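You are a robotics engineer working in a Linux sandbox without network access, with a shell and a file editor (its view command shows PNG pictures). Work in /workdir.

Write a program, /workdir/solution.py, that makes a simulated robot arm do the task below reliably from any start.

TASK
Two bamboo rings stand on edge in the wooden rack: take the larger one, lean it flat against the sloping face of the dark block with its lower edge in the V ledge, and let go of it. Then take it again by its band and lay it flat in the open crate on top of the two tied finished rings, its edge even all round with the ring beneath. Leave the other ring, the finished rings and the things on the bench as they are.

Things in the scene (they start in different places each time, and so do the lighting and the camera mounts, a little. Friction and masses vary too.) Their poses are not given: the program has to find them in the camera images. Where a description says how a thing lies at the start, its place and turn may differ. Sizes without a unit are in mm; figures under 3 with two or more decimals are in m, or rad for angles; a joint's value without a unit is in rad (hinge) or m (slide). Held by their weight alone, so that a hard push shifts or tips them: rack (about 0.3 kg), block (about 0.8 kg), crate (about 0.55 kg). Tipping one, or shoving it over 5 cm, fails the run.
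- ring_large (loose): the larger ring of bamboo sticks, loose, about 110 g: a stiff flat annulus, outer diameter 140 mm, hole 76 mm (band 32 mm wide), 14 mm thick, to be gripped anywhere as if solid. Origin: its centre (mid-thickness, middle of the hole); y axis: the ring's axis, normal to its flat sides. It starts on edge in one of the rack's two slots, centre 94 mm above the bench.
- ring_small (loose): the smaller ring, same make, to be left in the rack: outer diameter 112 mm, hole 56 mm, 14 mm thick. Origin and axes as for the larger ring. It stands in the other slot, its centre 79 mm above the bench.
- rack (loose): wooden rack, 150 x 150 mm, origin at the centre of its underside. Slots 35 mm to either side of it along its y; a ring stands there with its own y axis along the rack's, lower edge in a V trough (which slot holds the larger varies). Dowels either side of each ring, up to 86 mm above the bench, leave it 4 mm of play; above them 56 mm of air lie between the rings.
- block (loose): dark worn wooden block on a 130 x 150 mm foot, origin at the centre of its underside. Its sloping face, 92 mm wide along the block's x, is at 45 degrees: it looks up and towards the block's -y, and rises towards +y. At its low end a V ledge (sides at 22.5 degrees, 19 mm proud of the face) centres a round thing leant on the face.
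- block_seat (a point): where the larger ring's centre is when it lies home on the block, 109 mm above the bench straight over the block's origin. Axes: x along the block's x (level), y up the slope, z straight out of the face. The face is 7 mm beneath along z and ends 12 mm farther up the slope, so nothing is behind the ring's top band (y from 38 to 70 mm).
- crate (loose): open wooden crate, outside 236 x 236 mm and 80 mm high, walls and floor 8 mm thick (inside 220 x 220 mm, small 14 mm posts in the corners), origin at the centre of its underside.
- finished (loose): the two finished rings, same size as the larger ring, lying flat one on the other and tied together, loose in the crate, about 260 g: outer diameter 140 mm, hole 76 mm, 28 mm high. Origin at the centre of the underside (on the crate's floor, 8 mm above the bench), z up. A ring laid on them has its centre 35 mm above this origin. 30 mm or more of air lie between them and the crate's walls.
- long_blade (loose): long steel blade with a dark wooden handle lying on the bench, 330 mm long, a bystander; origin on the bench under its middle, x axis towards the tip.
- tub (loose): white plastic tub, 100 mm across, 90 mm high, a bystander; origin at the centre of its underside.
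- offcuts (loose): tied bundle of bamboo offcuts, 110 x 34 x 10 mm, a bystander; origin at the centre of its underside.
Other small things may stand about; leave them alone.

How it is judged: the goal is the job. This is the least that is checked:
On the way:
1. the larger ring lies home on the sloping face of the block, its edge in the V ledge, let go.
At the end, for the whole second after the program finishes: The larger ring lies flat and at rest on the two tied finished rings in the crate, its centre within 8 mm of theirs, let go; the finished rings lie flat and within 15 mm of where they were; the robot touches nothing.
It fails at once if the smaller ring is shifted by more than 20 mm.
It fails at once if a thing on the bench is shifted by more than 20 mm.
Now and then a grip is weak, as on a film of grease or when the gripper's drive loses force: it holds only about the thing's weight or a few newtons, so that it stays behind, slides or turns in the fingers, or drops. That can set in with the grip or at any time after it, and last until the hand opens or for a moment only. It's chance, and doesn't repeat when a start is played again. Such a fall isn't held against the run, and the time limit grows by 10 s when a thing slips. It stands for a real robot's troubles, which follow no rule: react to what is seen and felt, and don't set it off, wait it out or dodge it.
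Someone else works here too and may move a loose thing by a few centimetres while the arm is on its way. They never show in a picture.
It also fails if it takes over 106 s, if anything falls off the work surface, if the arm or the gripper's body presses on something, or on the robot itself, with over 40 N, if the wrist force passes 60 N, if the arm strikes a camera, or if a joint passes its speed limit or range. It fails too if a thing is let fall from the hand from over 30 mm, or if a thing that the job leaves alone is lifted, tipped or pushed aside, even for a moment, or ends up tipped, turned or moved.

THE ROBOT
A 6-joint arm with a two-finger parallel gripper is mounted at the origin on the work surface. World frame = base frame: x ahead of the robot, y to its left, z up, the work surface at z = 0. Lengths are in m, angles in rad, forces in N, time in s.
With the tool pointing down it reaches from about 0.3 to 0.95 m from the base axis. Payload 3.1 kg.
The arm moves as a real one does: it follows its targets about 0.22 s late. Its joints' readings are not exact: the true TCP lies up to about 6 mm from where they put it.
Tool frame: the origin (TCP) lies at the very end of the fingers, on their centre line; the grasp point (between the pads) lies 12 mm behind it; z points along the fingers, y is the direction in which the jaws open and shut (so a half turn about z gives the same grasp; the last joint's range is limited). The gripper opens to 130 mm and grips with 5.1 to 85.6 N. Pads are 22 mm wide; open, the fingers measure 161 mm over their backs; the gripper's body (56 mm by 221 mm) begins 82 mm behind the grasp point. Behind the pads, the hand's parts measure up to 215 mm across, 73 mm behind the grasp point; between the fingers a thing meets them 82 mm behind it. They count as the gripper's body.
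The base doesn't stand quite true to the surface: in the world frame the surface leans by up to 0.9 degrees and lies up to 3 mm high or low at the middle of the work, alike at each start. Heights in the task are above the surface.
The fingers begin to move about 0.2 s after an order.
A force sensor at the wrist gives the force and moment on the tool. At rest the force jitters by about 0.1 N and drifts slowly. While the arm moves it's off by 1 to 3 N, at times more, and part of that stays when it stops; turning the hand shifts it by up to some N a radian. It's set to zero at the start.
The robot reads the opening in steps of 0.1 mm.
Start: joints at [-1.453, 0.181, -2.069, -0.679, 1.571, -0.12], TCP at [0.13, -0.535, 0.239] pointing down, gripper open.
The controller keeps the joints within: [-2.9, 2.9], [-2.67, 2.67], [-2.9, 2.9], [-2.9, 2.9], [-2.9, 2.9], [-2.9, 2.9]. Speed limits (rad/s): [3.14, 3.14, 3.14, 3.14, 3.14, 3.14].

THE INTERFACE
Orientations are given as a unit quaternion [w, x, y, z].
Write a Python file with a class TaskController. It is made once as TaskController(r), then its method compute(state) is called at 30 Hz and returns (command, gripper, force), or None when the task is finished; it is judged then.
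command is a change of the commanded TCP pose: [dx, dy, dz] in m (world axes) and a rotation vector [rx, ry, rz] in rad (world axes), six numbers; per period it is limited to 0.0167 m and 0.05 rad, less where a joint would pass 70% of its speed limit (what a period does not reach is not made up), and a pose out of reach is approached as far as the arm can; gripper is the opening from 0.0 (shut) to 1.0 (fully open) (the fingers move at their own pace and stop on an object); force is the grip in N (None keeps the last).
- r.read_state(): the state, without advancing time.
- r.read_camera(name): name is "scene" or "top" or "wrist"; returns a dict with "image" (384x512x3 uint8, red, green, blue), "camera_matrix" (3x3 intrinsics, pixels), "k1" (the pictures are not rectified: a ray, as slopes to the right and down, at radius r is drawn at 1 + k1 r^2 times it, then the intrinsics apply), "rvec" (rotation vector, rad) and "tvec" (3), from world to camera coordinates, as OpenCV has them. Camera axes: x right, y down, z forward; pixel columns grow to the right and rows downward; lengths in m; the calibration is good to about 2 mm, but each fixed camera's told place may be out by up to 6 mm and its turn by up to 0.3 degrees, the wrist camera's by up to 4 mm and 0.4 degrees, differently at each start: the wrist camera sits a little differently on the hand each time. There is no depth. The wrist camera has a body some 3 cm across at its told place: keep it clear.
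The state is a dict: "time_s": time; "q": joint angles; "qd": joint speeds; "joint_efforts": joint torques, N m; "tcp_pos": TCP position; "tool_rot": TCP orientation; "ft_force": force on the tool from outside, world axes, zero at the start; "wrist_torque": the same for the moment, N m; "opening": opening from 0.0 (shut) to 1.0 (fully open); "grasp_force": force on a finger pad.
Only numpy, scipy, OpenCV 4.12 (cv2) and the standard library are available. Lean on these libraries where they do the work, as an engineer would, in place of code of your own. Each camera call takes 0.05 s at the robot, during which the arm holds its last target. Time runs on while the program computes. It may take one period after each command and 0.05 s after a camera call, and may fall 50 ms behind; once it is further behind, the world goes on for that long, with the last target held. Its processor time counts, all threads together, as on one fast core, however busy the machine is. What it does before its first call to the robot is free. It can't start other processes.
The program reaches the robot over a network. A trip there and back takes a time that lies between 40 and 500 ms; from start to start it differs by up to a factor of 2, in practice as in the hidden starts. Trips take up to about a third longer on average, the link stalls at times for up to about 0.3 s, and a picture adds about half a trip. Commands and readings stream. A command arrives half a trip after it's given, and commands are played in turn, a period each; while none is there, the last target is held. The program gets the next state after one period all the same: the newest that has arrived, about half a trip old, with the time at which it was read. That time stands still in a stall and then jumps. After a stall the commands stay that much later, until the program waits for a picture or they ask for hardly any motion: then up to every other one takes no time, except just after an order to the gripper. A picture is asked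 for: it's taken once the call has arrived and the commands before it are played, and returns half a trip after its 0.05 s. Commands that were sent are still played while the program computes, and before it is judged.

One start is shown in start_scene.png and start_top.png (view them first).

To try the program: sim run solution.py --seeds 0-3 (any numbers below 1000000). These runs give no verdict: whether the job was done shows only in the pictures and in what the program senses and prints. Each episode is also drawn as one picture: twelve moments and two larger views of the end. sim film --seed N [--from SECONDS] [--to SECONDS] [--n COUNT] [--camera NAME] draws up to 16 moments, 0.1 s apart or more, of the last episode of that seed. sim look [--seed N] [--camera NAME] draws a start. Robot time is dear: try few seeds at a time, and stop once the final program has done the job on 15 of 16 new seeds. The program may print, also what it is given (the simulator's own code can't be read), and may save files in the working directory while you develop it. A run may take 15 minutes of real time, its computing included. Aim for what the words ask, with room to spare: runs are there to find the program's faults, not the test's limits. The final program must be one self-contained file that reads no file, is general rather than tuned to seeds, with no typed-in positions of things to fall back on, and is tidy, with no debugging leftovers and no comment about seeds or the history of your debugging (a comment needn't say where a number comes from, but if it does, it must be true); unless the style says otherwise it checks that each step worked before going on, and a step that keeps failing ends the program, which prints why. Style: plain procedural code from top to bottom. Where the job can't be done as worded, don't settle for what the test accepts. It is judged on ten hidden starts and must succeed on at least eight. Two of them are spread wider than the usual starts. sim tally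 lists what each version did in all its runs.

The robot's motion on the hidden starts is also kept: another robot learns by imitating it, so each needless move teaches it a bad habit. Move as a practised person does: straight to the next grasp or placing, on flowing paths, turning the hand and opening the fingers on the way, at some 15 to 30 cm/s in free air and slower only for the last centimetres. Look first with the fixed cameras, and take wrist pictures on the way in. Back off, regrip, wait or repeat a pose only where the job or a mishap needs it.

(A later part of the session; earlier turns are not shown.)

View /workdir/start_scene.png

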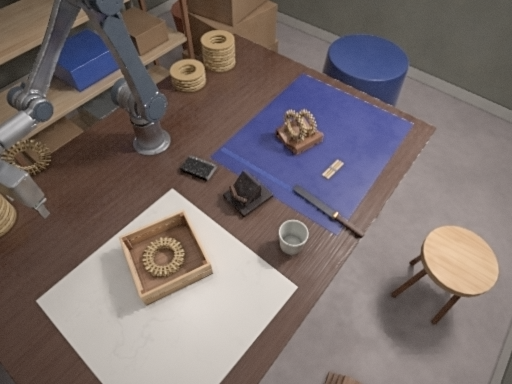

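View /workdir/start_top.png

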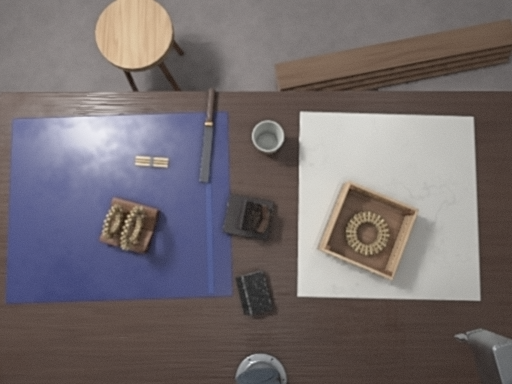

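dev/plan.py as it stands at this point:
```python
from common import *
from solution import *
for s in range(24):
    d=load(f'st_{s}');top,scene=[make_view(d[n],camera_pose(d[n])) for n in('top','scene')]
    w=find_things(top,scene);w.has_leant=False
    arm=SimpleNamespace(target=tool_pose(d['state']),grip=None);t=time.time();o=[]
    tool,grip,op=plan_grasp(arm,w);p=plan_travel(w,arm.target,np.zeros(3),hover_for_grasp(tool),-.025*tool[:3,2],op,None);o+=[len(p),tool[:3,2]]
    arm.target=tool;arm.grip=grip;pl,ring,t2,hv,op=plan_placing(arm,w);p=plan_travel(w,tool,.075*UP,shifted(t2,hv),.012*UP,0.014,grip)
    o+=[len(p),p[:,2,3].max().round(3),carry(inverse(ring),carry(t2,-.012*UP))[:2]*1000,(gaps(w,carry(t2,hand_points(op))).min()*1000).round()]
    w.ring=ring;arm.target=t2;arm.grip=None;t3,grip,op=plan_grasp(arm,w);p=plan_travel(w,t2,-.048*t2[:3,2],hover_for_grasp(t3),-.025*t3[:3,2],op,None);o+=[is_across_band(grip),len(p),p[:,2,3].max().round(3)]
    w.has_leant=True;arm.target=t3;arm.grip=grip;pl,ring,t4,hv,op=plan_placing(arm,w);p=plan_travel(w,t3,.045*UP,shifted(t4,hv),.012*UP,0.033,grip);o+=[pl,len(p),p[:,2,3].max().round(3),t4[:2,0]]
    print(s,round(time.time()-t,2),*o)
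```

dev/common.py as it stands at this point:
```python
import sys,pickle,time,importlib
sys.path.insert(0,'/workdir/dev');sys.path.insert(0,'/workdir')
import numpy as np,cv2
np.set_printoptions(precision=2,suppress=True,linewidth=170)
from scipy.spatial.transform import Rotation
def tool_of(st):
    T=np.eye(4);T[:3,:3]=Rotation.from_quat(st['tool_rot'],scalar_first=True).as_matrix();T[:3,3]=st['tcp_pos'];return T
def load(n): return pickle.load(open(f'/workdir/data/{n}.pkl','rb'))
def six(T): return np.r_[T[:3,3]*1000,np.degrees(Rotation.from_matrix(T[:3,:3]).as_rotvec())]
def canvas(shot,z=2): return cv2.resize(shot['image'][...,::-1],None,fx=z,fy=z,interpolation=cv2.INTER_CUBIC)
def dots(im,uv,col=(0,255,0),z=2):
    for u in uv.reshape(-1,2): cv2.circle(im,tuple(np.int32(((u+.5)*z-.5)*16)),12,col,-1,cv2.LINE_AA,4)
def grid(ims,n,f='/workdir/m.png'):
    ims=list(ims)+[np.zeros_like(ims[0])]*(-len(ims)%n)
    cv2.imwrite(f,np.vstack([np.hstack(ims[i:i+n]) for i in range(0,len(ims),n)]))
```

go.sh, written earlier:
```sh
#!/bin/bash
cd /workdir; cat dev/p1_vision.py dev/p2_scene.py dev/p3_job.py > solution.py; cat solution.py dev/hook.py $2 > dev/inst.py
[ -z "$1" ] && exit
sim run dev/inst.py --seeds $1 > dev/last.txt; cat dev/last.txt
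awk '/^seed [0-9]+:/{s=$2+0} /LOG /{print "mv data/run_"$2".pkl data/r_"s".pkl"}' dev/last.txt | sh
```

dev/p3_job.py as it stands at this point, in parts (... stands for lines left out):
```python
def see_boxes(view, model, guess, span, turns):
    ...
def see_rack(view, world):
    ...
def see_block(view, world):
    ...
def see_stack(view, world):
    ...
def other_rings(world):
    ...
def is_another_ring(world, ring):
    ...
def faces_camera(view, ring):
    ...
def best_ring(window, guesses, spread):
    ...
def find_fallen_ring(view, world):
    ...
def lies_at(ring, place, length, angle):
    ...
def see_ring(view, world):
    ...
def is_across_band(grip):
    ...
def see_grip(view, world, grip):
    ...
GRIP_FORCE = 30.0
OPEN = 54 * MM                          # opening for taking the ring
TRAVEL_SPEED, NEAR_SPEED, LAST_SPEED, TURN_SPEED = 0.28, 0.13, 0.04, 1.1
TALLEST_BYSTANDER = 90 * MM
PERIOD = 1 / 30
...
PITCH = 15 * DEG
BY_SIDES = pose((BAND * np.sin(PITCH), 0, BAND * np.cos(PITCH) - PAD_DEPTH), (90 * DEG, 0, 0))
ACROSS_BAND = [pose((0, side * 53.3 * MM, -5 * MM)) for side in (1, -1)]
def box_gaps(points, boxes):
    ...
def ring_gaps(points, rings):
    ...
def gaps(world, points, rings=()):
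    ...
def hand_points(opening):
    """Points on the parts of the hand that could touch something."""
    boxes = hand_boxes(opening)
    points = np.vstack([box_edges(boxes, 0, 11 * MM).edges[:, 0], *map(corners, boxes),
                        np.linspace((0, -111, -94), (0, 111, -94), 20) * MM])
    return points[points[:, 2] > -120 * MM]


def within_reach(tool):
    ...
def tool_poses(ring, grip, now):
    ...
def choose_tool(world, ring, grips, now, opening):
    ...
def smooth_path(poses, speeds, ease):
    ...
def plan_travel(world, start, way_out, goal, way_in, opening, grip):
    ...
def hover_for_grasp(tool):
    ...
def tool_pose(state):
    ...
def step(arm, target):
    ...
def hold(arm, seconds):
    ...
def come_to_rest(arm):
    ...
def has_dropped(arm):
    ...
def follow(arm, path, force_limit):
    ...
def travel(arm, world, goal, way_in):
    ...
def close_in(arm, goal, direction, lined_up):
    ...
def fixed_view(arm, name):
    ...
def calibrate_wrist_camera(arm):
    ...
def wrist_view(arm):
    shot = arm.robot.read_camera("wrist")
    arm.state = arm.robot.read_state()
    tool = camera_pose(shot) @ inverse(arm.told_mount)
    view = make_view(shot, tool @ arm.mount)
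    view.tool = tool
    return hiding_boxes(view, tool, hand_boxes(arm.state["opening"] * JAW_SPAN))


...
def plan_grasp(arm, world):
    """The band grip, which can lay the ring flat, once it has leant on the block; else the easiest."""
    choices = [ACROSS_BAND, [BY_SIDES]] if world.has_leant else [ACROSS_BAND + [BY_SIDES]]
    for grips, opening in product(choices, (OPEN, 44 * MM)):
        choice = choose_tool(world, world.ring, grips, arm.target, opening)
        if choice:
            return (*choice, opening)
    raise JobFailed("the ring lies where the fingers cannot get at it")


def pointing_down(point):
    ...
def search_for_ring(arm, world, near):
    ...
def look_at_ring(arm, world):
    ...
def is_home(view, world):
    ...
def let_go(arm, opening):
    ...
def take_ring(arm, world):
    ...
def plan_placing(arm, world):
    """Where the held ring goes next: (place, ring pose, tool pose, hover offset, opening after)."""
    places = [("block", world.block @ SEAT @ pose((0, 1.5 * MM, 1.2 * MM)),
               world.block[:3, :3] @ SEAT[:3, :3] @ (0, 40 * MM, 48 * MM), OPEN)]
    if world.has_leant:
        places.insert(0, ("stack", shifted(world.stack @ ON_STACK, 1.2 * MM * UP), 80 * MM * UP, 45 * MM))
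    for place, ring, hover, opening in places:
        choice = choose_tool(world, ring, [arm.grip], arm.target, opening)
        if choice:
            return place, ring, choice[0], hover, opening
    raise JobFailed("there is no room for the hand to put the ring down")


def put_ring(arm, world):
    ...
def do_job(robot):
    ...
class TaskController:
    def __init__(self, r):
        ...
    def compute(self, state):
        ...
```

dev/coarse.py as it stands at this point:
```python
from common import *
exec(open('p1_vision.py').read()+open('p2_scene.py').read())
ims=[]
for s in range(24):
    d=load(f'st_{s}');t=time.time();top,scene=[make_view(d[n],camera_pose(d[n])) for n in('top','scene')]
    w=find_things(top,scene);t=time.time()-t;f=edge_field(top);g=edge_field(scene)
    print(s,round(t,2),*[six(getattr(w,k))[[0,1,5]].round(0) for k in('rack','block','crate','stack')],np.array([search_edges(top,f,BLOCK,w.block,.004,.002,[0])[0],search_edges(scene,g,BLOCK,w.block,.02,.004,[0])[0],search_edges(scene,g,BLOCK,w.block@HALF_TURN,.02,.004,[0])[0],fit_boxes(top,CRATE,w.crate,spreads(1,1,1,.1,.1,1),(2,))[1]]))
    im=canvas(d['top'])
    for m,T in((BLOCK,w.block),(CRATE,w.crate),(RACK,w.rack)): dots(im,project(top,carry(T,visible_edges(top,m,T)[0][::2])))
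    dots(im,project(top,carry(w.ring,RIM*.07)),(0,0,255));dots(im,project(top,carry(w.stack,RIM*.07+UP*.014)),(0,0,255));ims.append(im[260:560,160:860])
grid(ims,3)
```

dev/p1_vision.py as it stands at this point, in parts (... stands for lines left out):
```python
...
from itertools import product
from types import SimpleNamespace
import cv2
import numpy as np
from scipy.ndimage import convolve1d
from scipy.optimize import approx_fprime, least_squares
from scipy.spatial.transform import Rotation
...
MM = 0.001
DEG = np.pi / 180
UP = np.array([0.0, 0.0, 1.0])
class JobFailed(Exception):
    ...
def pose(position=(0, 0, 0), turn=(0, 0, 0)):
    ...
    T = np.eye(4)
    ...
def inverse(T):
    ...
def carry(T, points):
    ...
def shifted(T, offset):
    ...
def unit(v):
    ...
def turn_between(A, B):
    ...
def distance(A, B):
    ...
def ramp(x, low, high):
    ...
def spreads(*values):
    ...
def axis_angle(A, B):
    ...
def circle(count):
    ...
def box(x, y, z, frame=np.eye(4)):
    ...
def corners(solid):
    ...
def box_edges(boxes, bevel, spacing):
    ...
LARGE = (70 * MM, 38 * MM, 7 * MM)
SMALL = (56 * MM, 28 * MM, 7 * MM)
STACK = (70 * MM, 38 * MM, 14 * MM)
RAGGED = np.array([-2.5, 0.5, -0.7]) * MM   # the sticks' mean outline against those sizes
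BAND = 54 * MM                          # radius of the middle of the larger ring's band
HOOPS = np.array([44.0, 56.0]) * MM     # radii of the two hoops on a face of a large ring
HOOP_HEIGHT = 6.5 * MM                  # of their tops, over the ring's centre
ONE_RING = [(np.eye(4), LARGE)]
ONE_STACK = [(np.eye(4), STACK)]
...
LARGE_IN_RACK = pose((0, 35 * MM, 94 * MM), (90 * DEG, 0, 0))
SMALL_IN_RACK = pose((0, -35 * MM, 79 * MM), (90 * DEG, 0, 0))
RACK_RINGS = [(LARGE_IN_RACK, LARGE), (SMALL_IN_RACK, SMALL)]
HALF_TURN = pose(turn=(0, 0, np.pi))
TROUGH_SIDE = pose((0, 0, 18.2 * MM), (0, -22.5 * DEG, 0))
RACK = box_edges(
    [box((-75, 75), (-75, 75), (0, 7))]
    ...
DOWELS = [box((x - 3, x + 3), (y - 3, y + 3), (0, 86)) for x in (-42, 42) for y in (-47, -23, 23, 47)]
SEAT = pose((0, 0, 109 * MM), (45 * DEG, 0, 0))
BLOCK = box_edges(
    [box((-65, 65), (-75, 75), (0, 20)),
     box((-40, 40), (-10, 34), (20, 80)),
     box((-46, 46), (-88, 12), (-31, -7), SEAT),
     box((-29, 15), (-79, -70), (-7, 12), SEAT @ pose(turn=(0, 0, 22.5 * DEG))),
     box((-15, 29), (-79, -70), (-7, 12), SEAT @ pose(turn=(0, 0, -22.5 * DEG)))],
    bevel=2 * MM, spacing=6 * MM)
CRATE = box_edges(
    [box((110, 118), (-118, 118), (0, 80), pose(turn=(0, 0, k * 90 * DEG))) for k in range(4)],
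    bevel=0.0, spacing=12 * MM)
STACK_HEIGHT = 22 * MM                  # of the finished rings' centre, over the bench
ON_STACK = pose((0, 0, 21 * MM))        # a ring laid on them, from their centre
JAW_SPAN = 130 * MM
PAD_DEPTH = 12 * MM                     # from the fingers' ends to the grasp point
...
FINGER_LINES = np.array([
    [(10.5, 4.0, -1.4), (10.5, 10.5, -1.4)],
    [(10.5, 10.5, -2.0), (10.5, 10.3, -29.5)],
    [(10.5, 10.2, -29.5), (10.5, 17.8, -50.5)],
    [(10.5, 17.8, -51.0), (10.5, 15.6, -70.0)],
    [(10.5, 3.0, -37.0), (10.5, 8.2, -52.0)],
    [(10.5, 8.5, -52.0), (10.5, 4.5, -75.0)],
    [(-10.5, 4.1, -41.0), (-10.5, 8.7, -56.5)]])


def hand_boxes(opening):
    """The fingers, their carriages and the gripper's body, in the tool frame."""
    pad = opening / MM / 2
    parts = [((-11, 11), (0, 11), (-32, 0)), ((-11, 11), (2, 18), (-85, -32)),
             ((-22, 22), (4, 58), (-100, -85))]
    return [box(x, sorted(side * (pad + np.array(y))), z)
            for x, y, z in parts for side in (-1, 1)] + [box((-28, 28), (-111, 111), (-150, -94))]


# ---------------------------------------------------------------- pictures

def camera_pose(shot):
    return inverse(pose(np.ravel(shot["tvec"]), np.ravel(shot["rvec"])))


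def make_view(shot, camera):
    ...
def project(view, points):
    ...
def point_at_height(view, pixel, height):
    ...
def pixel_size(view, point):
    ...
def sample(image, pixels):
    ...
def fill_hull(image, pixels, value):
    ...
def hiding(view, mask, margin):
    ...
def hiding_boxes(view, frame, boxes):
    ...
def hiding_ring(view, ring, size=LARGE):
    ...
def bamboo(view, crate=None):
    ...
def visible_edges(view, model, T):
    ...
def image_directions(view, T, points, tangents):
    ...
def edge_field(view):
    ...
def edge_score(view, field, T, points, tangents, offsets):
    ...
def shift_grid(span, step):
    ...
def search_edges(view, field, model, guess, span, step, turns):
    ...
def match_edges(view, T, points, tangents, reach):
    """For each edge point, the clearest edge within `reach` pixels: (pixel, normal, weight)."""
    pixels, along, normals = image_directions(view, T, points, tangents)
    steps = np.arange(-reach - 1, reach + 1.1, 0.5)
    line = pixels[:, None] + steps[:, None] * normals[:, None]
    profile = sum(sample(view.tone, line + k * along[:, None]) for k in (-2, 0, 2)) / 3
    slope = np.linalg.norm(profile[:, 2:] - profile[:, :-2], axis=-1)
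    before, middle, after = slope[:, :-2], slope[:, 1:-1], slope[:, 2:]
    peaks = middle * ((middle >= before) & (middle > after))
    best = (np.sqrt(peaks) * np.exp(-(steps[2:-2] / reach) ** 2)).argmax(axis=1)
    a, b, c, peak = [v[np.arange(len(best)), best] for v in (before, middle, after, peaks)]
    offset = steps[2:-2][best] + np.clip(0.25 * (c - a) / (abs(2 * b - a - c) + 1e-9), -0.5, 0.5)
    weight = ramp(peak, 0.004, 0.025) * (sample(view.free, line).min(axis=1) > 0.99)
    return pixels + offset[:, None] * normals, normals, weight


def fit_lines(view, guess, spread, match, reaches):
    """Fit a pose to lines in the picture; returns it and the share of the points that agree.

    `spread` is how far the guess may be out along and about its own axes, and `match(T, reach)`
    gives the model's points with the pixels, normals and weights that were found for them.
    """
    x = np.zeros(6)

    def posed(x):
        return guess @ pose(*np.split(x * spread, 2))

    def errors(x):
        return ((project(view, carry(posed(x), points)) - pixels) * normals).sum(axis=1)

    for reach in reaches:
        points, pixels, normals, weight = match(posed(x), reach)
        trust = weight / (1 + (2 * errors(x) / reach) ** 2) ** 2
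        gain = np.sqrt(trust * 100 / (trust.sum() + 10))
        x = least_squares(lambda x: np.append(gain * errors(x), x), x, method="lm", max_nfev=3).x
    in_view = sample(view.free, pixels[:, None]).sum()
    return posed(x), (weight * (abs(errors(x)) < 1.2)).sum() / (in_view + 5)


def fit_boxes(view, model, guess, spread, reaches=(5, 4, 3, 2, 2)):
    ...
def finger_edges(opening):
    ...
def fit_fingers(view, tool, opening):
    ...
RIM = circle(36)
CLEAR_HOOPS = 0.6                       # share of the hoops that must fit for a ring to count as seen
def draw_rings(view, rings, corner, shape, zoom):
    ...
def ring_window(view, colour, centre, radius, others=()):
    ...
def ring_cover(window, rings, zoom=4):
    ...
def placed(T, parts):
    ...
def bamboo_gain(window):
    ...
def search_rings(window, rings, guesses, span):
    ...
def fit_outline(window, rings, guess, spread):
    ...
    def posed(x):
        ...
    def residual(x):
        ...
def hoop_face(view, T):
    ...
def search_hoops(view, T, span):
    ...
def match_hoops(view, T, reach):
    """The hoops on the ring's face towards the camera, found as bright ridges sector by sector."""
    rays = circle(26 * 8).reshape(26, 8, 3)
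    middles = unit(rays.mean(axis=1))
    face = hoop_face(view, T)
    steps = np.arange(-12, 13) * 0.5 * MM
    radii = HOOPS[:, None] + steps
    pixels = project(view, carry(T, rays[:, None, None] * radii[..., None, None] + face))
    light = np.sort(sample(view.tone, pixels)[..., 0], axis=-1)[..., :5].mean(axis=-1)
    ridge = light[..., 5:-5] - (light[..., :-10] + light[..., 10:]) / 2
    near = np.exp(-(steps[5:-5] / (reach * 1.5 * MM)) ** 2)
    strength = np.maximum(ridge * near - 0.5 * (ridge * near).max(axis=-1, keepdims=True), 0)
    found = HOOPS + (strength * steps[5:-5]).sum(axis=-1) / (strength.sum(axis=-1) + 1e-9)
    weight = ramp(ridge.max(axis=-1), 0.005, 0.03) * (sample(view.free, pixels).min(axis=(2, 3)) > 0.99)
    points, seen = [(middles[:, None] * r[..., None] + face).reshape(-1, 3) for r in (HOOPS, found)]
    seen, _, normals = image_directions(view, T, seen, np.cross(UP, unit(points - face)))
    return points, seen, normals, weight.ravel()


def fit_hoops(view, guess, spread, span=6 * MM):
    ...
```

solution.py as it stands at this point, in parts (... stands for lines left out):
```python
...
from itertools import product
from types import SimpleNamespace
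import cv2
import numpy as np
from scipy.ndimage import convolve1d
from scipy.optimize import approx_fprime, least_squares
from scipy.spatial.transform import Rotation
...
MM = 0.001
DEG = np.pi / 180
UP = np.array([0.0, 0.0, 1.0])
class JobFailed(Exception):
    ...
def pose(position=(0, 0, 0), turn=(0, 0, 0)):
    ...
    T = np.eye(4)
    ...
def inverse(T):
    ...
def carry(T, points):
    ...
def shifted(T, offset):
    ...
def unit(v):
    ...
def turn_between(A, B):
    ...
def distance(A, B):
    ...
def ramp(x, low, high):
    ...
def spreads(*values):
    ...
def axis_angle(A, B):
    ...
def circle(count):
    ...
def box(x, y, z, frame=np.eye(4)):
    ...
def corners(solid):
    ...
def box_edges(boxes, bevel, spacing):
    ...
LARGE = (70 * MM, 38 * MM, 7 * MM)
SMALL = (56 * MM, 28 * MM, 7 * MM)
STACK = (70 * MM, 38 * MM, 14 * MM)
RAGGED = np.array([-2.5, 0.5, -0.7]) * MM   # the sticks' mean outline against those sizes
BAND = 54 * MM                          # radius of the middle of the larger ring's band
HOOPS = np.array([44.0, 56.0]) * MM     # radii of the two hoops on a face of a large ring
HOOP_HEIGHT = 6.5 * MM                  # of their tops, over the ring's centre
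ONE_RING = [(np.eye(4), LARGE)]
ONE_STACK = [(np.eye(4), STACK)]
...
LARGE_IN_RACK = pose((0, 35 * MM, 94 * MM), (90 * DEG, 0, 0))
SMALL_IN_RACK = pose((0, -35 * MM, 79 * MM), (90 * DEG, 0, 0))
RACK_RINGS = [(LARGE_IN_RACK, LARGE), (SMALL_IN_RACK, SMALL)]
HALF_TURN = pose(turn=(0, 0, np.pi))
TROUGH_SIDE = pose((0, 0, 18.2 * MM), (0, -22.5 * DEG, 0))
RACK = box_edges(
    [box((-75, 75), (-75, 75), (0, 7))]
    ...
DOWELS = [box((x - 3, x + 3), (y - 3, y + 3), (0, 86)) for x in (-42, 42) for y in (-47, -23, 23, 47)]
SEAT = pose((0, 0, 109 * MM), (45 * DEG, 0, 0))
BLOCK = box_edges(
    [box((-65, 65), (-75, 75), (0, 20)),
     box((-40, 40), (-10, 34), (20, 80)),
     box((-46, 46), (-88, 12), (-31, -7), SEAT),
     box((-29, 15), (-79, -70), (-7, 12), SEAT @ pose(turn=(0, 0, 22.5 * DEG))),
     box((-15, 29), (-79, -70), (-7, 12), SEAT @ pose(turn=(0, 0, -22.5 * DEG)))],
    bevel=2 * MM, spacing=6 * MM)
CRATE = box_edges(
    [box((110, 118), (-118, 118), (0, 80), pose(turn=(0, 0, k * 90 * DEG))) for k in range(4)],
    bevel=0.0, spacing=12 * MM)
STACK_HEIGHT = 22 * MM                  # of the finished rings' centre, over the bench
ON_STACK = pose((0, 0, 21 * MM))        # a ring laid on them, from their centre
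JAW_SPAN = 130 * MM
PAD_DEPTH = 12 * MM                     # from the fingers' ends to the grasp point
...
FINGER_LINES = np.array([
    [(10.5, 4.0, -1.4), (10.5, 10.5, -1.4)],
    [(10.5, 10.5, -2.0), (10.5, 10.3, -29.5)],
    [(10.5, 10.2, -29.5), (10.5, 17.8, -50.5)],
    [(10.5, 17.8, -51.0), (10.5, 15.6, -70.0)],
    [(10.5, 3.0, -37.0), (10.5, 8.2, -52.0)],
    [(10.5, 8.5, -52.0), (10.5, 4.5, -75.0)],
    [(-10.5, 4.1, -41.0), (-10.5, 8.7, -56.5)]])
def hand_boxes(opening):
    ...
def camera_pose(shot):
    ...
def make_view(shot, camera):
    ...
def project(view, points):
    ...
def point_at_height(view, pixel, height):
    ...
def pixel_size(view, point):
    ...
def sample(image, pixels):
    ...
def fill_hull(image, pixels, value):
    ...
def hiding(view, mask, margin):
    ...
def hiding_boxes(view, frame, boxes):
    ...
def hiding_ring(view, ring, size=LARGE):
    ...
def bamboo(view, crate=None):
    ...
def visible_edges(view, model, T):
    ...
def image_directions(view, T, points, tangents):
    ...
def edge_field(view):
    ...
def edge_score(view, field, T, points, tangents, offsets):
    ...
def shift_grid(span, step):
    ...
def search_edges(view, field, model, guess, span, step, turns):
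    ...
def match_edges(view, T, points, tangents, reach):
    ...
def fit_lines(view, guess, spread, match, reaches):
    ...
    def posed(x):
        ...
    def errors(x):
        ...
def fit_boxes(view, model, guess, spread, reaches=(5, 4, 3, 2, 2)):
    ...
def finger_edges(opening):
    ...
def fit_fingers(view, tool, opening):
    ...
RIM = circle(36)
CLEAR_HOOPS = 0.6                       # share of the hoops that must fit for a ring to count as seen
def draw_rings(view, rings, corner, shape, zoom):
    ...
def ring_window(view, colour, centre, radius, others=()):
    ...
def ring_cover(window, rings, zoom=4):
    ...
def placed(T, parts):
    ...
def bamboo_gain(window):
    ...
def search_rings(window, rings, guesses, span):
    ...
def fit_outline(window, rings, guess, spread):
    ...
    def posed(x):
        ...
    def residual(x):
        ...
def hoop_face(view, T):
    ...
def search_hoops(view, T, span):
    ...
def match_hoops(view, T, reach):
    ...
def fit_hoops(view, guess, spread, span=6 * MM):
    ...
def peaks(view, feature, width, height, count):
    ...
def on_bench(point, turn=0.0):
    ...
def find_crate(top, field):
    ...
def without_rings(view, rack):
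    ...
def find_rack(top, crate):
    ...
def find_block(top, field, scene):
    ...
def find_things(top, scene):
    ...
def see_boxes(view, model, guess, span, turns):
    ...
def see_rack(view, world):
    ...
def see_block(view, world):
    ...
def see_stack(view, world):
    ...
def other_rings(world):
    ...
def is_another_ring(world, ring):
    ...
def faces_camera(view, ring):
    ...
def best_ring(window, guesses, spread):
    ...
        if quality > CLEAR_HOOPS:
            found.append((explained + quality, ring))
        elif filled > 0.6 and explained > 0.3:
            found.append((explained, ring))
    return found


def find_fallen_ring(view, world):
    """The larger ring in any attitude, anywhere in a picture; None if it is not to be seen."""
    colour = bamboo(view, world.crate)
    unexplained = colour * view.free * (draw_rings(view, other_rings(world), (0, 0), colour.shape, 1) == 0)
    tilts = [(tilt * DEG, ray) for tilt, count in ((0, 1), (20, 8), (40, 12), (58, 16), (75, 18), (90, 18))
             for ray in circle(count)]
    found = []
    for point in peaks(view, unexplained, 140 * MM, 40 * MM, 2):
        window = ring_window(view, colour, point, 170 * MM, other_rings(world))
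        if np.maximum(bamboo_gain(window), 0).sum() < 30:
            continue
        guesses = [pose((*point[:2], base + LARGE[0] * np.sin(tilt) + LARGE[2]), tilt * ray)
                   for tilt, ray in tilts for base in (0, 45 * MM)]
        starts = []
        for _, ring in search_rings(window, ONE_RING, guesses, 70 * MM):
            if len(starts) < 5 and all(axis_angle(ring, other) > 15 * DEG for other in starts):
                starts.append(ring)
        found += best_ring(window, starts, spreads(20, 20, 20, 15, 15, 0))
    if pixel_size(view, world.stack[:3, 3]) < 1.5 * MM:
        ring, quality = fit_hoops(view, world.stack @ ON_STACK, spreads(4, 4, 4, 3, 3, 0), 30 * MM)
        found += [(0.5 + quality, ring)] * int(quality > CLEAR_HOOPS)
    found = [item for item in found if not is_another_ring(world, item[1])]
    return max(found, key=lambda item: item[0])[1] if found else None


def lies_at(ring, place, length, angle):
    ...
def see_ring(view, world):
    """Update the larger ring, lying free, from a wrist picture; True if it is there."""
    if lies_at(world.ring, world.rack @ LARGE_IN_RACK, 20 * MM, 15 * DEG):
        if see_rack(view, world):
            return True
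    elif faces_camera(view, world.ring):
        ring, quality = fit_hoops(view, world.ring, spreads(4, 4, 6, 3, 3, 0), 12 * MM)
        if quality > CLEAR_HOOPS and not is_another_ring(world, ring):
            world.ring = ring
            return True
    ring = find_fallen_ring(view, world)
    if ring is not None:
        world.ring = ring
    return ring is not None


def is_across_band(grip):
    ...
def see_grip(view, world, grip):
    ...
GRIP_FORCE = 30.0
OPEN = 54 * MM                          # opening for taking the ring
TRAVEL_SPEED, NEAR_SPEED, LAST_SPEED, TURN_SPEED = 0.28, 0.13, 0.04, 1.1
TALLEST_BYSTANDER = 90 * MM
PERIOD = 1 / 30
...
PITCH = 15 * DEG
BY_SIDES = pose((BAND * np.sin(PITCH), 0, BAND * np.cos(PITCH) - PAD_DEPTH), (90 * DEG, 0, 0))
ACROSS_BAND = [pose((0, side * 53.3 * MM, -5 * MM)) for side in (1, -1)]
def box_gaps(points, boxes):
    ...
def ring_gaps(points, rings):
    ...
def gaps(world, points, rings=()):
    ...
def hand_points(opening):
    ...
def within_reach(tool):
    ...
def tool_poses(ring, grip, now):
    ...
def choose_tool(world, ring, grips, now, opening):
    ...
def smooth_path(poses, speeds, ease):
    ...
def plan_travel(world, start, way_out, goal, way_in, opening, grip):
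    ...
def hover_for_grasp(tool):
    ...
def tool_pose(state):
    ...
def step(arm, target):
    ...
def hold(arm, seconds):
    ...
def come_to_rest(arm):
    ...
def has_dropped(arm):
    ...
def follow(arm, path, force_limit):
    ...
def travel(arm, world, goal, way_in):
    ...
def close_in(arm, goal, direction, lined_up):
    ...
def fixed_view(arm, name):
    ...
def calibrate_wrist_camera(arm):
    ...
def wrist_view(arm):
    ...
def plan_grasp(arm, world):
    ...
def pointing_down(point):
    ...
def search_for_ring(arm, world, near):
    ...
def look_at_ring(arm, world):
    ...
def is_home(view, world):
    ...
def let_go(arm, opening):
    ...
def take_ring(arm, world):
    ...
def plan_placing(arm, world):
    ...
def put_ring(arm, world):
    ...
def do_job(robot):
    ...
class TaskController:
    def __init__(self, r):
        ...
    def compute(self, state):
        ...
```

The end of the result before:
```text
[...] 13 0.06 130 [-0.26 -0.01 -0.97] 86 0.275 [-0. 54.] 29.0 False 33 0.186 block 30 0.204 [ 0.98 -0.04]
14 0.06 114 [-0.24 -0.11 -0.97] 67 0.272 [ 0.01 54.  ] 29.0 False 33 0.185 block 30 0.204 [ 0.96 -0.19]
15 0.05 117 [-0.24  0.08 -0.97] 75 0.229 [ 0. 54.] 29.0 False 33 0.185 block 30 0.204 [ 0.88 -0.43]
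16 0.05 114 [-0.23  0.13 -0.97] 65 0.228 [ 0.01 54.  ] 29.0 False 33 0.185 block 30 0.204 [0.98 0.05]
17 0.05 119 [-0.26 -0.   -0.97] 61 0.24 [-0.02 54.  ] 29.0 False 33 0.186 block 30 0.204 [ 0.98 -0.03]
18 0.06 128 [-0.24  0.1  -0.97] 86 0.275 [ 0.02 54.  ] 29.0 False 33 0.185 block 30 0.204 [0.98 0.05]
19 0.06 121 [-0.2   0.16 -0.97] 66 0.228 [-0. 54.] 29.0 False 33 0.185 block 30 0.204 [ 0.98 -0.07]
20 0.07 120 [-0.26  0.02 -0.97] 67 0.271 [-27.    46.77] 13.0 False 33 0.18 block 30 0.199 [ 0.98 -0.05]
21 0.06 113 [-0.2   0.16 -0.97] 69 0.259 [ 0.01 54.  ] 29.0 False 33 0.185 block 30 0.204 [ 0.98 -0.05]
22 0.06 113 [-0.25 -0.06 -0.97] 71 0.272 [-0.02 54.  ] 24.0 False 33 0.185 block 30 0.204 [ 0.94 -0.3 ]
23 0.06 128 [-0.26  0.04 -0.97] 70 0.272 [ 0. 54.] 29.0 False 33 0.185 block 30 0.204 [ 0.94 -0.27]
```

```bash
cd /workdir/dev; export OMP_NUM_THREADS=1; python3 - <<'E'
s=open('p3_job.py').read()
a=s.index('    """The band grip, which');b=s.index('        choice = choose_tool(world, world.ring')
s=s[:a]+'''    """Across the band, which can lay the ring flat, if the hand can get there; else by its sides."""
    for grips, opening in product((ACROSS_BAND, [BY_SIDES]), (OPEN, 44 * MM)):
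'''+s[b:]
open('p3_job.py','w').write(s)
E
./go.sh; python3 plan.py | head -8; ./go.sh 1-1
```

```text
0 0.05 117 [-0.24  0.1  -0.97] 66 0.228 [ 0.01 54.  ] 29.0 True 72 0.2 stack 59 0.19 [0.99 0.11]
1 0.06 133 [-0.26 -0.02 -0.97] 79 0.274 [ 0.02 54.  ] 29.0 True 72 0.2 stack 71 0.191 [ 0.94 -0.34]
2 0.06 126 [-0.26  0.   -0.97] 67 0.271 [-18.46  50.75] 27.0 True 72 0.2 stack 58 0.189 [ 1.   -0.02]
3 0.06 127 [-0.24 -0.1  -0.97] 77 0.274 [-0.01 54.  ] 29.0 True 72 0.2 stack 64 0.19 [0.87 0.5 ]
4 0.05 122 [-0.26 -0.02 -0.97] 70 0.229 [-0.01 54.  ] 29.0 True 72 0.2 stack 61 0.19 [0.96 0.27]
5 0.06 128 [-0.26 -0.03 -0.97] 82 0.274 [ 0.02 54.  ] 29.0 True 72 0.2 stack 59 0.189 [0.87 0.5 ]
6 0.06 131 [-0.25  0.07 -0.97] 92 0.275 [-0. 54.] 29.0 True 72 0.2 stack 55 0.189 [0.99 0.13]
7 0.05 111 [-0.24 -0.03 -0.97] 69 0.229 [ 0.01 54.  ] 29.0 True 72 0.2 stack 58 0.189 [ 1. -0.]
seed 1: ran (28.37 s, 1.05 s of it while the program computed)
  peaks (forces smoothed over 0.04 s; joint_speed as a share of its limit): {'wrist_N': 2.74, 'joint_speed': 0.33}
  printed:
    [0.0] calibrate_wrist_camera (0.02s) [ 1.1  2.4 -0.2 -0.   0.   0.1] 0.88
    [0.0] plan_travel (0.01s) 133 top z 0.236 to [606.3 403.4 192.4] [-25.8  -2.  -96.6]
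    [7.66] see_rack (0.06s) True [596.7 364.9  -1.9] moved [-0.5 -2.6 -1.9  0.1 -0.4 -2. ] q 0.75
    [7.66] see_ring (0.06s) True [594.4 399.7  92.1] moved [ 0.  -2.7 -1.9  0.1 -0.4 -2. ] q 0.75
    [7.73] rest waited -0.00 [ 1.2 -0.9  3.2  0.1 -0.4  0. ]
    [9.57] take True 13.9 30.0 err [ 0.3  0.7 -0.2  0.1 -0.   0.1] F [0.5 1.5 0.1]
    [9.57] plan_travel (0.01s) 79 top z 0.274 to [597.7  59.1 203.2] [-34.9 -64.1 -68.3]
    [12.9] see_grip (0.01s) [0. 0. 0. 0. 0. 0.] q 0.75 o (0.89, array([ 2.3, -0. , -1.7])) open 13.9
    [12.9] see_block (0.03s) True [602.9  33.5  -1.9] moved [ 5.4 -0.9 -1.9  0.1  0.2  2.9] q 0.7
    [12.94] rest waited -0.00 [ 0.3  1.4  0.2  0.2 -0.   0.1]
    [14.38] plan_travel (0.00s) 72 top z 0.198 to [603.3  33.5 184.2] [  5.8  70.6 -70.6]
    [17.47] see_ring (0.02s) True [605.5  34.6 109.7] moved [ 2.1  1.2  0.6 -0.4  0.2  0.2] q 0.84
    [17.47] see_block (0.02s) True [603.2  35.3  -1.5] moved [ 0.3  1.8  0.3 -0.4  0.   0. ] q 0.59
    [17.47] is_home (0.02s) True [1.9 0.8 2.3] 0.3
    The ring lies home on the block.
    [17.51] rest waited 0.00 [ 0.1 -1.2 -0.1 -0.3  0.1  0. ]
    [19.26] take True 32.3 28.0 err [-0.1 -0.1 -0.4  0.1  0.  -0.1] F [-0.1 -0.8 -0.5]
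    [19.26] plan_travel (0.01s) 71 top z 0.191 to [ 601.4 -326.5  119.1] [   0.   -0. -100.]
    [22.32] see_grip (0.02s) [-0.7  0.4 -0.6  0.3 -1.1  0. ] q 0.68 o (0.89, array([ 2.3, -0. , -1.7])) open 32.2
    [22.32] see_stack (0.02s) False [ 583.1 -376.6   21.9] moved [0. 0. 0. 0. 0. 0.] q 0.43
    [22.32] plan_travel (0.00s) 23 top z 0.154 to [ 602.2 -326.5  153.2] [   1.7   -1.2 -100. ]
    [23.82] see_grip (0.01s) [-0.  -0.  -0.3  0.4 -0.4  0. ] q 0.65 o (0.89, array([ 2.3, -0. , -1.7])) open 32.2
    [23.82] see_stack (0.02s) False [ 583.1 -376.6   21.9] moved [0. 0. 0. 0. 0. 0.] q 0.42
    [23.82] plan_travel (0.00s) 23 top z 0.188 to [ 602.3 -326.6  187.6] [   2.2   -2.  -100. ]
    [25.32] see_grip (0.01s) [ 0.  -0.  -0.1  0.2 -0.3  0. ] q 0.65 o (0.89, array([ 2.3, -0. , -1.7])) open 32.2
    [25.32] see_stack (0.02s) False [ 583.1 -376.6   21.9] moved [0. 0. 0. 0. 0. 0.] q 0.5
    [25.32] plan_travel (0.00s) 23 top z 0.223 to [ 602.3 -326.7  222.4] [  2.6  -2.5 -99.9]
    [26.77] see_grip (0.02s) [-0.1  0.1  0.5 -0.4  0.  -0. ] q 0.68 o (0.89, array([ 2.3, -0. , -1.7])) open 32.2
    [26.77] see_stack (0.02s) False [ 583.1 -376.6   21.9] moved [0. 0. 0. 0. 0. 0.] q 0.38
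    Stopped: the ring cannot be put down.
    LOG b8bfad
seed 1 drawn, picture: /workdir/pics/film_27_1.png
1 run
```

```bash
cd /workdir/dev; export OMP_NUM_THREADS=1; cat > show.py <<'E'
from common import *
from solution import *
L=load('r_'+sys.argv[1]);ims={}
sel=[int(x) for x in sys.argv[2].split(',')] if len(sys.argv)>2 else None
for name,i,pre,post,args,r,mount,told,grip,op in L['calls']:
    n,a=L['shots'][i]
    if sel and i not in sel: continue
    tool=camera_pose(a)@inverse(told);v=make_view(a,tool@mount if n=='wrist' else camera_pose(a))
    if i not in ims:
        ims[i]=canvas(a,1.5);cv2.putText(ims[i],str(i),(5,25),0,.8,(0,0,255),2)
        if n=='wrist':
            f=hiding_boxes(v,tool,hand_boxes(op*.13)).free;c=cv2.findContours((f>0).astype('u1'),cv2.RETR_LIST,cv2.CHAIN_APPROX_NONE)[0];dots(ims[i],np.vstack(c)[::4,0],(255,255,0),1.5)
    im=ims[i];R=circle(60)
    def ring(T,col):
        for r_ in(.038,.07): dots(im,project(v,carry(T,R*r_+hoop_face(v,T))),col,1.5)
    if name=='see_block': dots(im,project(v,carry(post.block,visible_edges(v,BLOCK,post.block)[0])),z=1.5)
    if name=='see_rack': dots(im,project(v,carry(post.rack,visible_edges(v,RACK,post.rack)[0])),z=1.5)
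    if name=='see_stack': ring(post.stack@pose(.007*UP),(0,255,0))
    if name=='see_ring' and r: ring(post.ring,(0,0,255))
    if name=='find_fallen_ring' and r is not None: ring(r,(255,0,255))
    if name=='see_grip' and r is not None: ring(tool@r,(0,0,255))
grid(list(ims.values()),min(3,len(ims)))
E
python3 show.py 1
```

View /workdir/m.png

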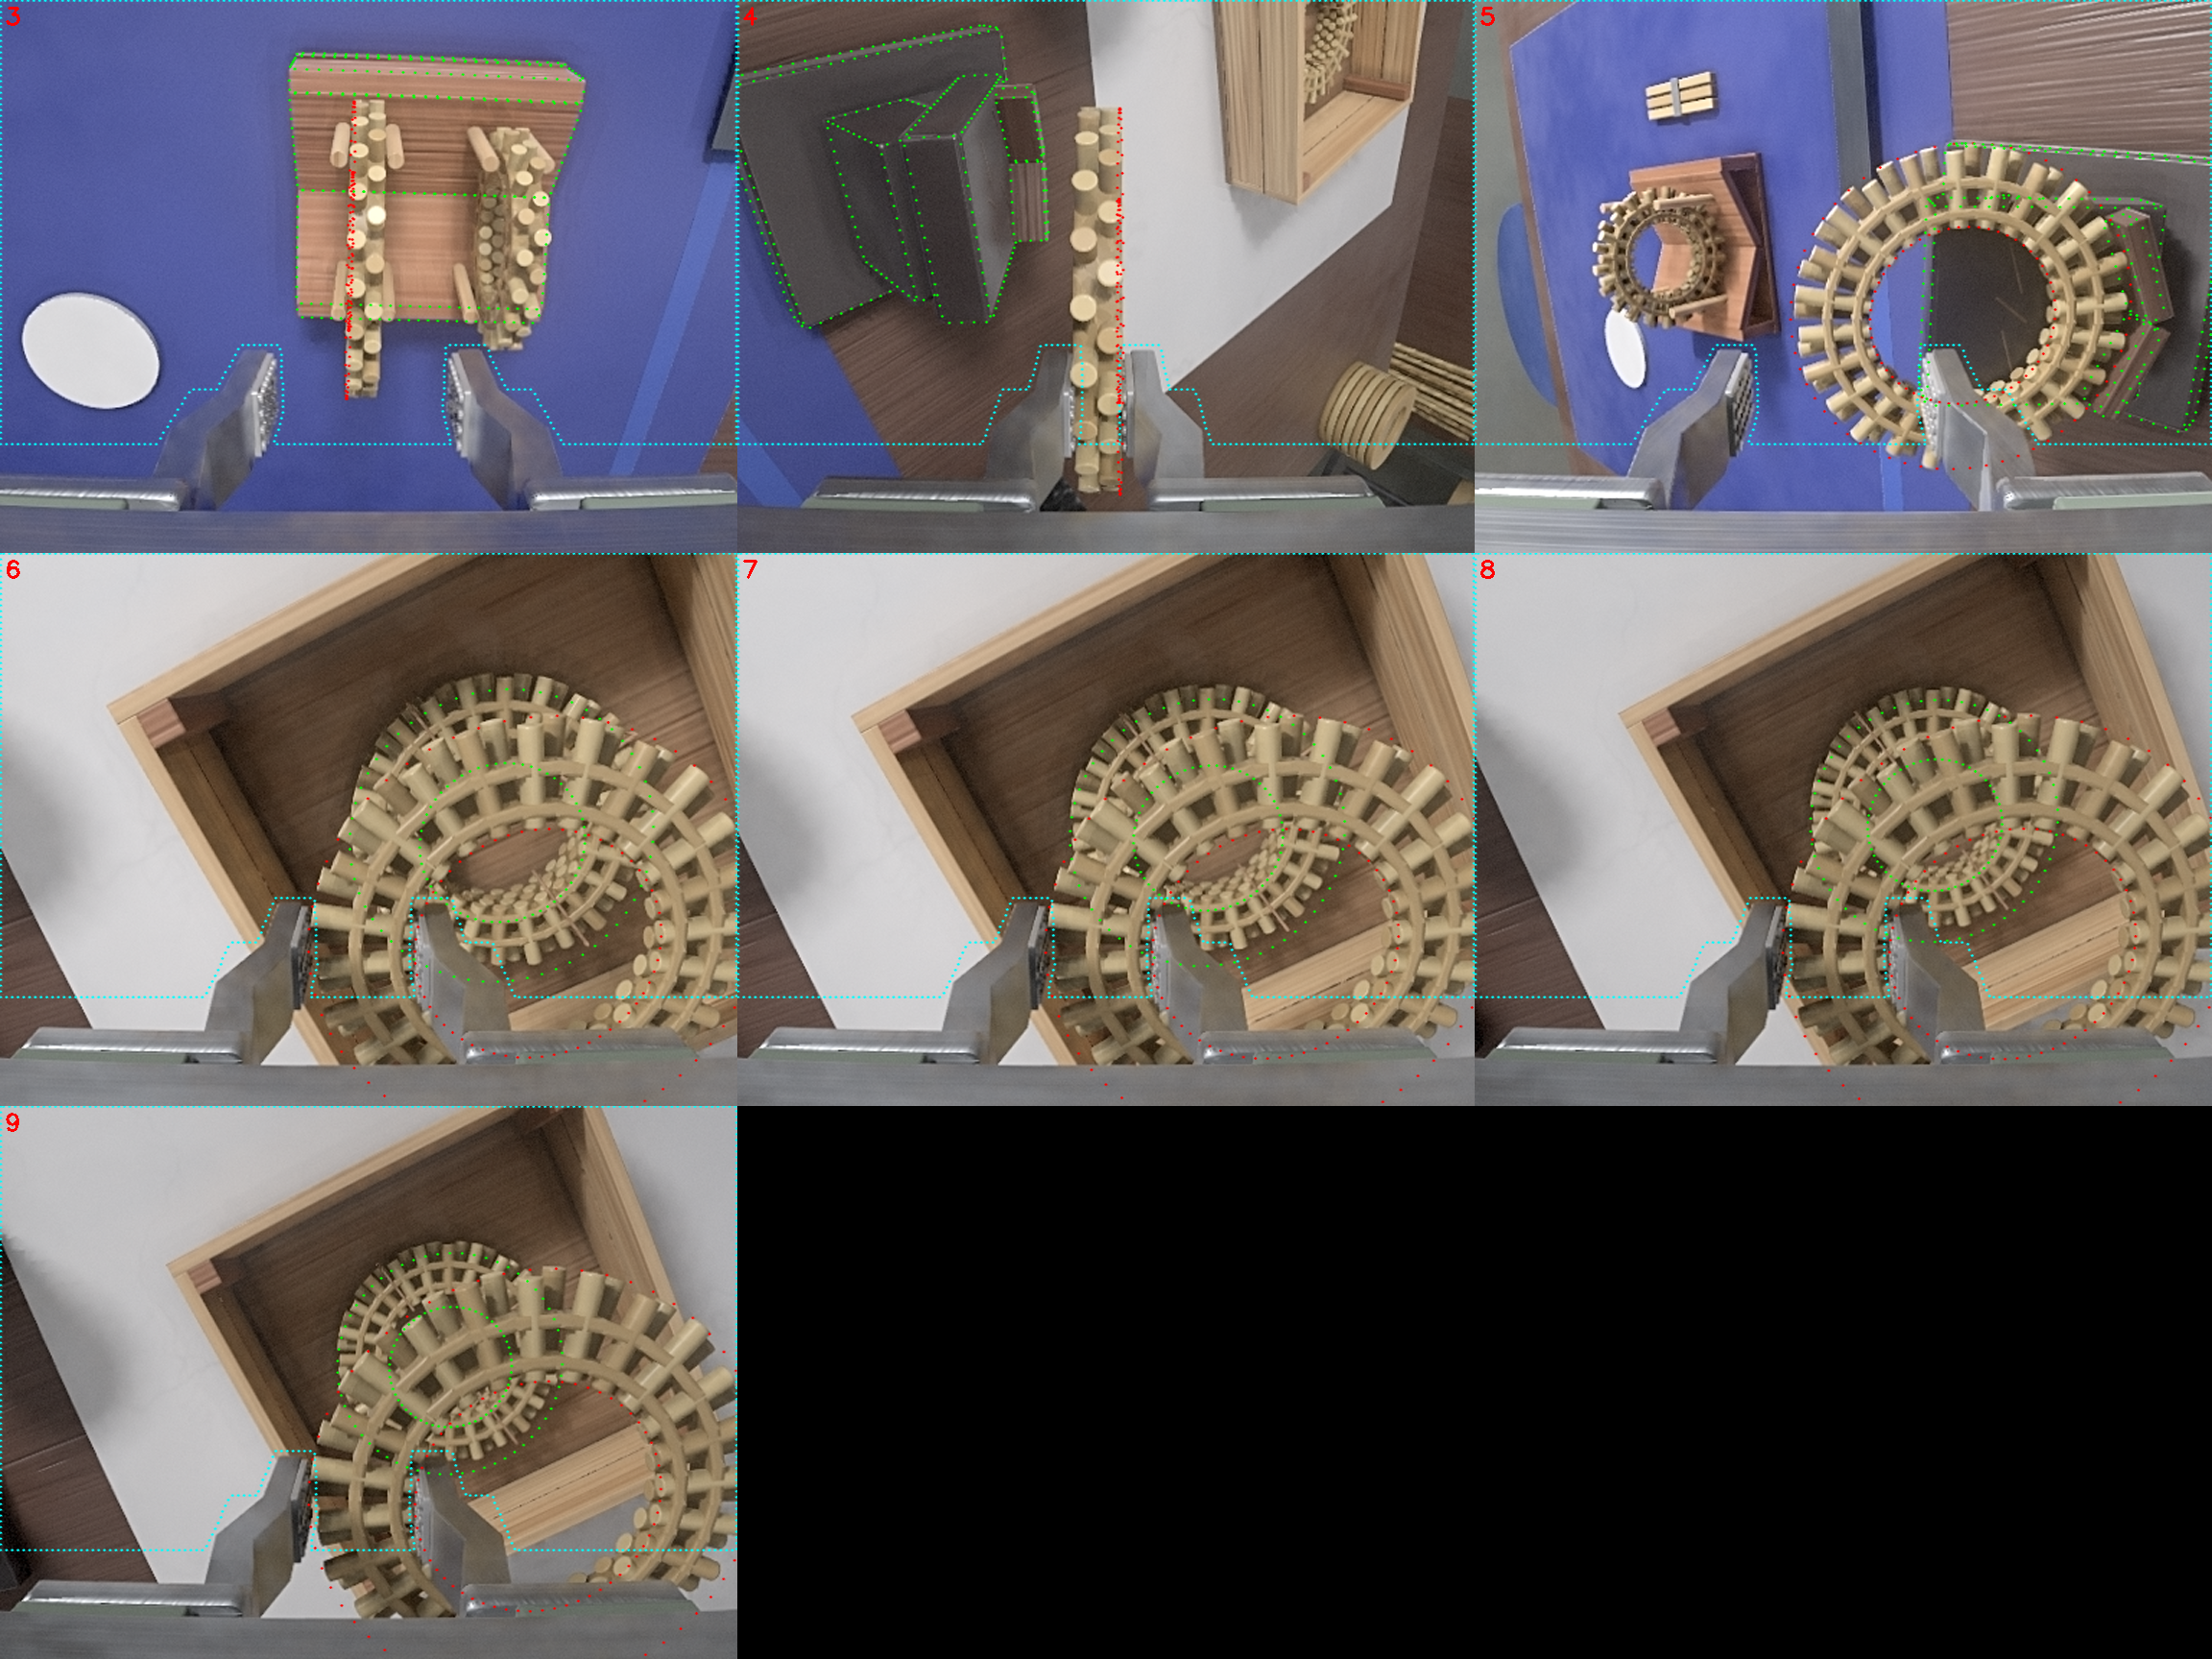

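```bash
cd /workdir/dev; export OMP_NUM_THREADS=1; python3 - <<'E'
s=open('p1_vision.py').read()
s=s.replace('''    weight = ramp(peak, 0.004, 0.025) * (sample(view.free, line).min(axis=1) > 0.99)
    return pixels + offset[:, None] * normals, normals, weight''','''    in_view = sample(view.free, line).min(axis=1) > 0.99
    return pixels + offset[:, None] * normals, normals, ramp(peak, 0.004, 0.025) * in_view, in_view''')
s=s.replace("the clearest edge within `reach` pixels: (pixel, normal, weight).","the clearest edge within `reach` pixels: (pixel, normal, weight, in view).")
s=s.replace("points, pixels, normals, weight = match(","points, pixels, normals, weight, in_view = match(")
s=s.replace("    in_view = sample(view.free, pixels[:, None]).sum()\n","").replace("(in_view + 5)","(in_view.sum() + 3)")
s=s.replace("gives the model's points with the pixels, normals and weights that were found for them.","gives the model's points, the pixels, normals and weights found for them, and which are in view.")
s=s.replace('''    weight = ramp(ridge.max(axis=-1), 0.005, 0.03) * (sample(view.free, pixels).min(axis=(2, 3)) > 0.99)
''','''    in_view = (sample(view.free, pixels)[:, :, 6:-6].min(axis=(2, 3)) > 0.99).ravel()
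''').replace("return points, seen, normals, weight.ravel()","return points, seen, normals, ramp(ridge.max(axis=-1).ravel(), 0.005, 0.03) * in_view, in_view")
s=s.replace("(abs(errors(x)) < 1.2)","(abs(errors(x)) < tolerance)").replace("    x = np.zeros(6)\n\n    def posed(x):\n        return guess @ pose(*np.split(x * spread","    x = np.zeros(6)\n    tolerance = max(1.2, 0.6 * MM / pixel_size(view, guess[:3, 3]))\n\n    def posed(x):\n        return guess @ pose(*np.split(x * spread")
a=s.index('def hand_boxes');b=s.index('# ---------------------------------------------------------------- pictures')
s=s[:a]+'''BODY = box((-28, 28), (-111, 111), (-150, -94))
BODY_IN_PICTURE = box((-28, 28), (-111, 111), (-150, -102))


def finger_boxes(opening):
    """The fingers and their carriages, in the tool frame."""
    pad = opening / MM / 2
    parts = [((-11, 11), (0, 11), (-32, 0)), ((-11, 11), (2, 15), (-44, -32)),
             ((-11, 11), (4, 18), (-85, -44)), ((-22, 22), (4, 58), (-100, -85))]
    return [box(x, sorted(side * (pad + np.array(y))), z) for x, y, z in parts for side in (-1, 1)]


'''+s[b:]
open('p1_vision.py','w').write(s)
s=open('p3_job.py').read()
s=s.replace("boxes = hand_boxes(opening)","boxes = finger_boxes(opening) + [BODY]").replace('hand_boxes(arm.state["opening"] * JAW_SPAN))','finger_boxes(arm.state["opening"] * JAW_SPAN) + [BODY_IN_PICTURE])').replace("80 * MM * UP, 45 * MM","80 * MM * UP, 43 * MM")
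open('p3_job.py','w').write(s)
E
sed -i 's/hand_boxes(op\*.13)/finger_boxes(op*.13)+[BODY_IN_PICTURE]/' show.py
./go.sh; cat > replay.py <<'E'
from common import *
import solution as S, copy
from solution import *
fl=S.fit_lines;Q=[]
def f2(*a,**k):
    r=fl(*a,**k);Q.append(round(float(r[1]),2));return r
S.fit_lines=f2
def calls(seed):
    L=load(f'r_{seed}');ring=None
    for name,i,pre,post,args,r,mount,told,grip,op in L['calls']:
        n,a=L['shots'][i];tool=camera_pose(a)@inverse(told)
        v=make_view(a,tool@mount if n=='wrist' else camera_pose(a));v.tool=tool
        if n=='wrist': v=hiding_boxes(v,tool,finger_boxes(op*.13)+[BODY_IN_PICTURE])
        if name in('see_block','see_stack'): v=hiding_ring(v,tool@grip if grip is not None else pre.ring)
        yield name,i,v,copy.copy(pre),post,args,r
if __name__=='__main__':
  for seed in sys.argv[2:]:
    for name,i,v,w,post,args,r in calls(seed):
        if name not in sys.argv[1]: continue
        Q.clear();r2=getattr(S,name)(v,w,*args);k=name[4:]
        print(seed,i,name,(r2,six(getattr(w,k))) if hasattr(w,k) else None if r2 is None else six(r2),Q)
E
python3 replay.py see_stack,see_grip,see_block,see_ring 1
```

```text
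1 3 see_ring (True, array([594.44, 399.74,  92.11,  90.06,   1.56,   2.27])) [0.77]
1 4 see_grip [13.98  0.   40.16 90.    0.    0.  ] []
1 4 see_block (True, array([602.87,  33.52,  -1.85,   0.12,   0.23,  -4.91])) [0.71]
1 5 see_ring (True, array([605.48,  34.64, 109.68,  44.74,  -1.5 ,  -4.66])) [0.93]
1 5 see_block (True, array([603.2 ,  35.34,  -1.52,  -0.31,   0.21,  -4.88])) [0.69]
1 6 see_grip [-0.49 53.6  -5.15  0.12  0.08  0.  ] [0.91]
1 6 see_stack (True, array([ 589.72, -378.56,   21.84,    0.02,   -0.02,    0.  ])) [0.79]
1 7 see_grip [-0.52 53.45 -5.77  0.64 -0.6   0.  ] [0.88]
1 7 see_stack (True, array([ 590.31, -378.31,   22.77,    0.01,    0.01,    0.  ])) [0.8]
1 8 see_grip [-0.48 53.49 -5.31  0.46 -0.37  0.01] [0.88]
1 8 see_stack (True, array([ 590.38, -378.08,   22.37,   -0.  ,    0.01,    0.  ])) [0.81]
1 9 see_grip [-0.55 53.53 -5.23  0.43 -0.62  0.01] [0.88]
1 9 see_stack (True, array([ 590.57, -377.95,   22.26,    0.01,    0.01,    0.  ])) [0.75]
```

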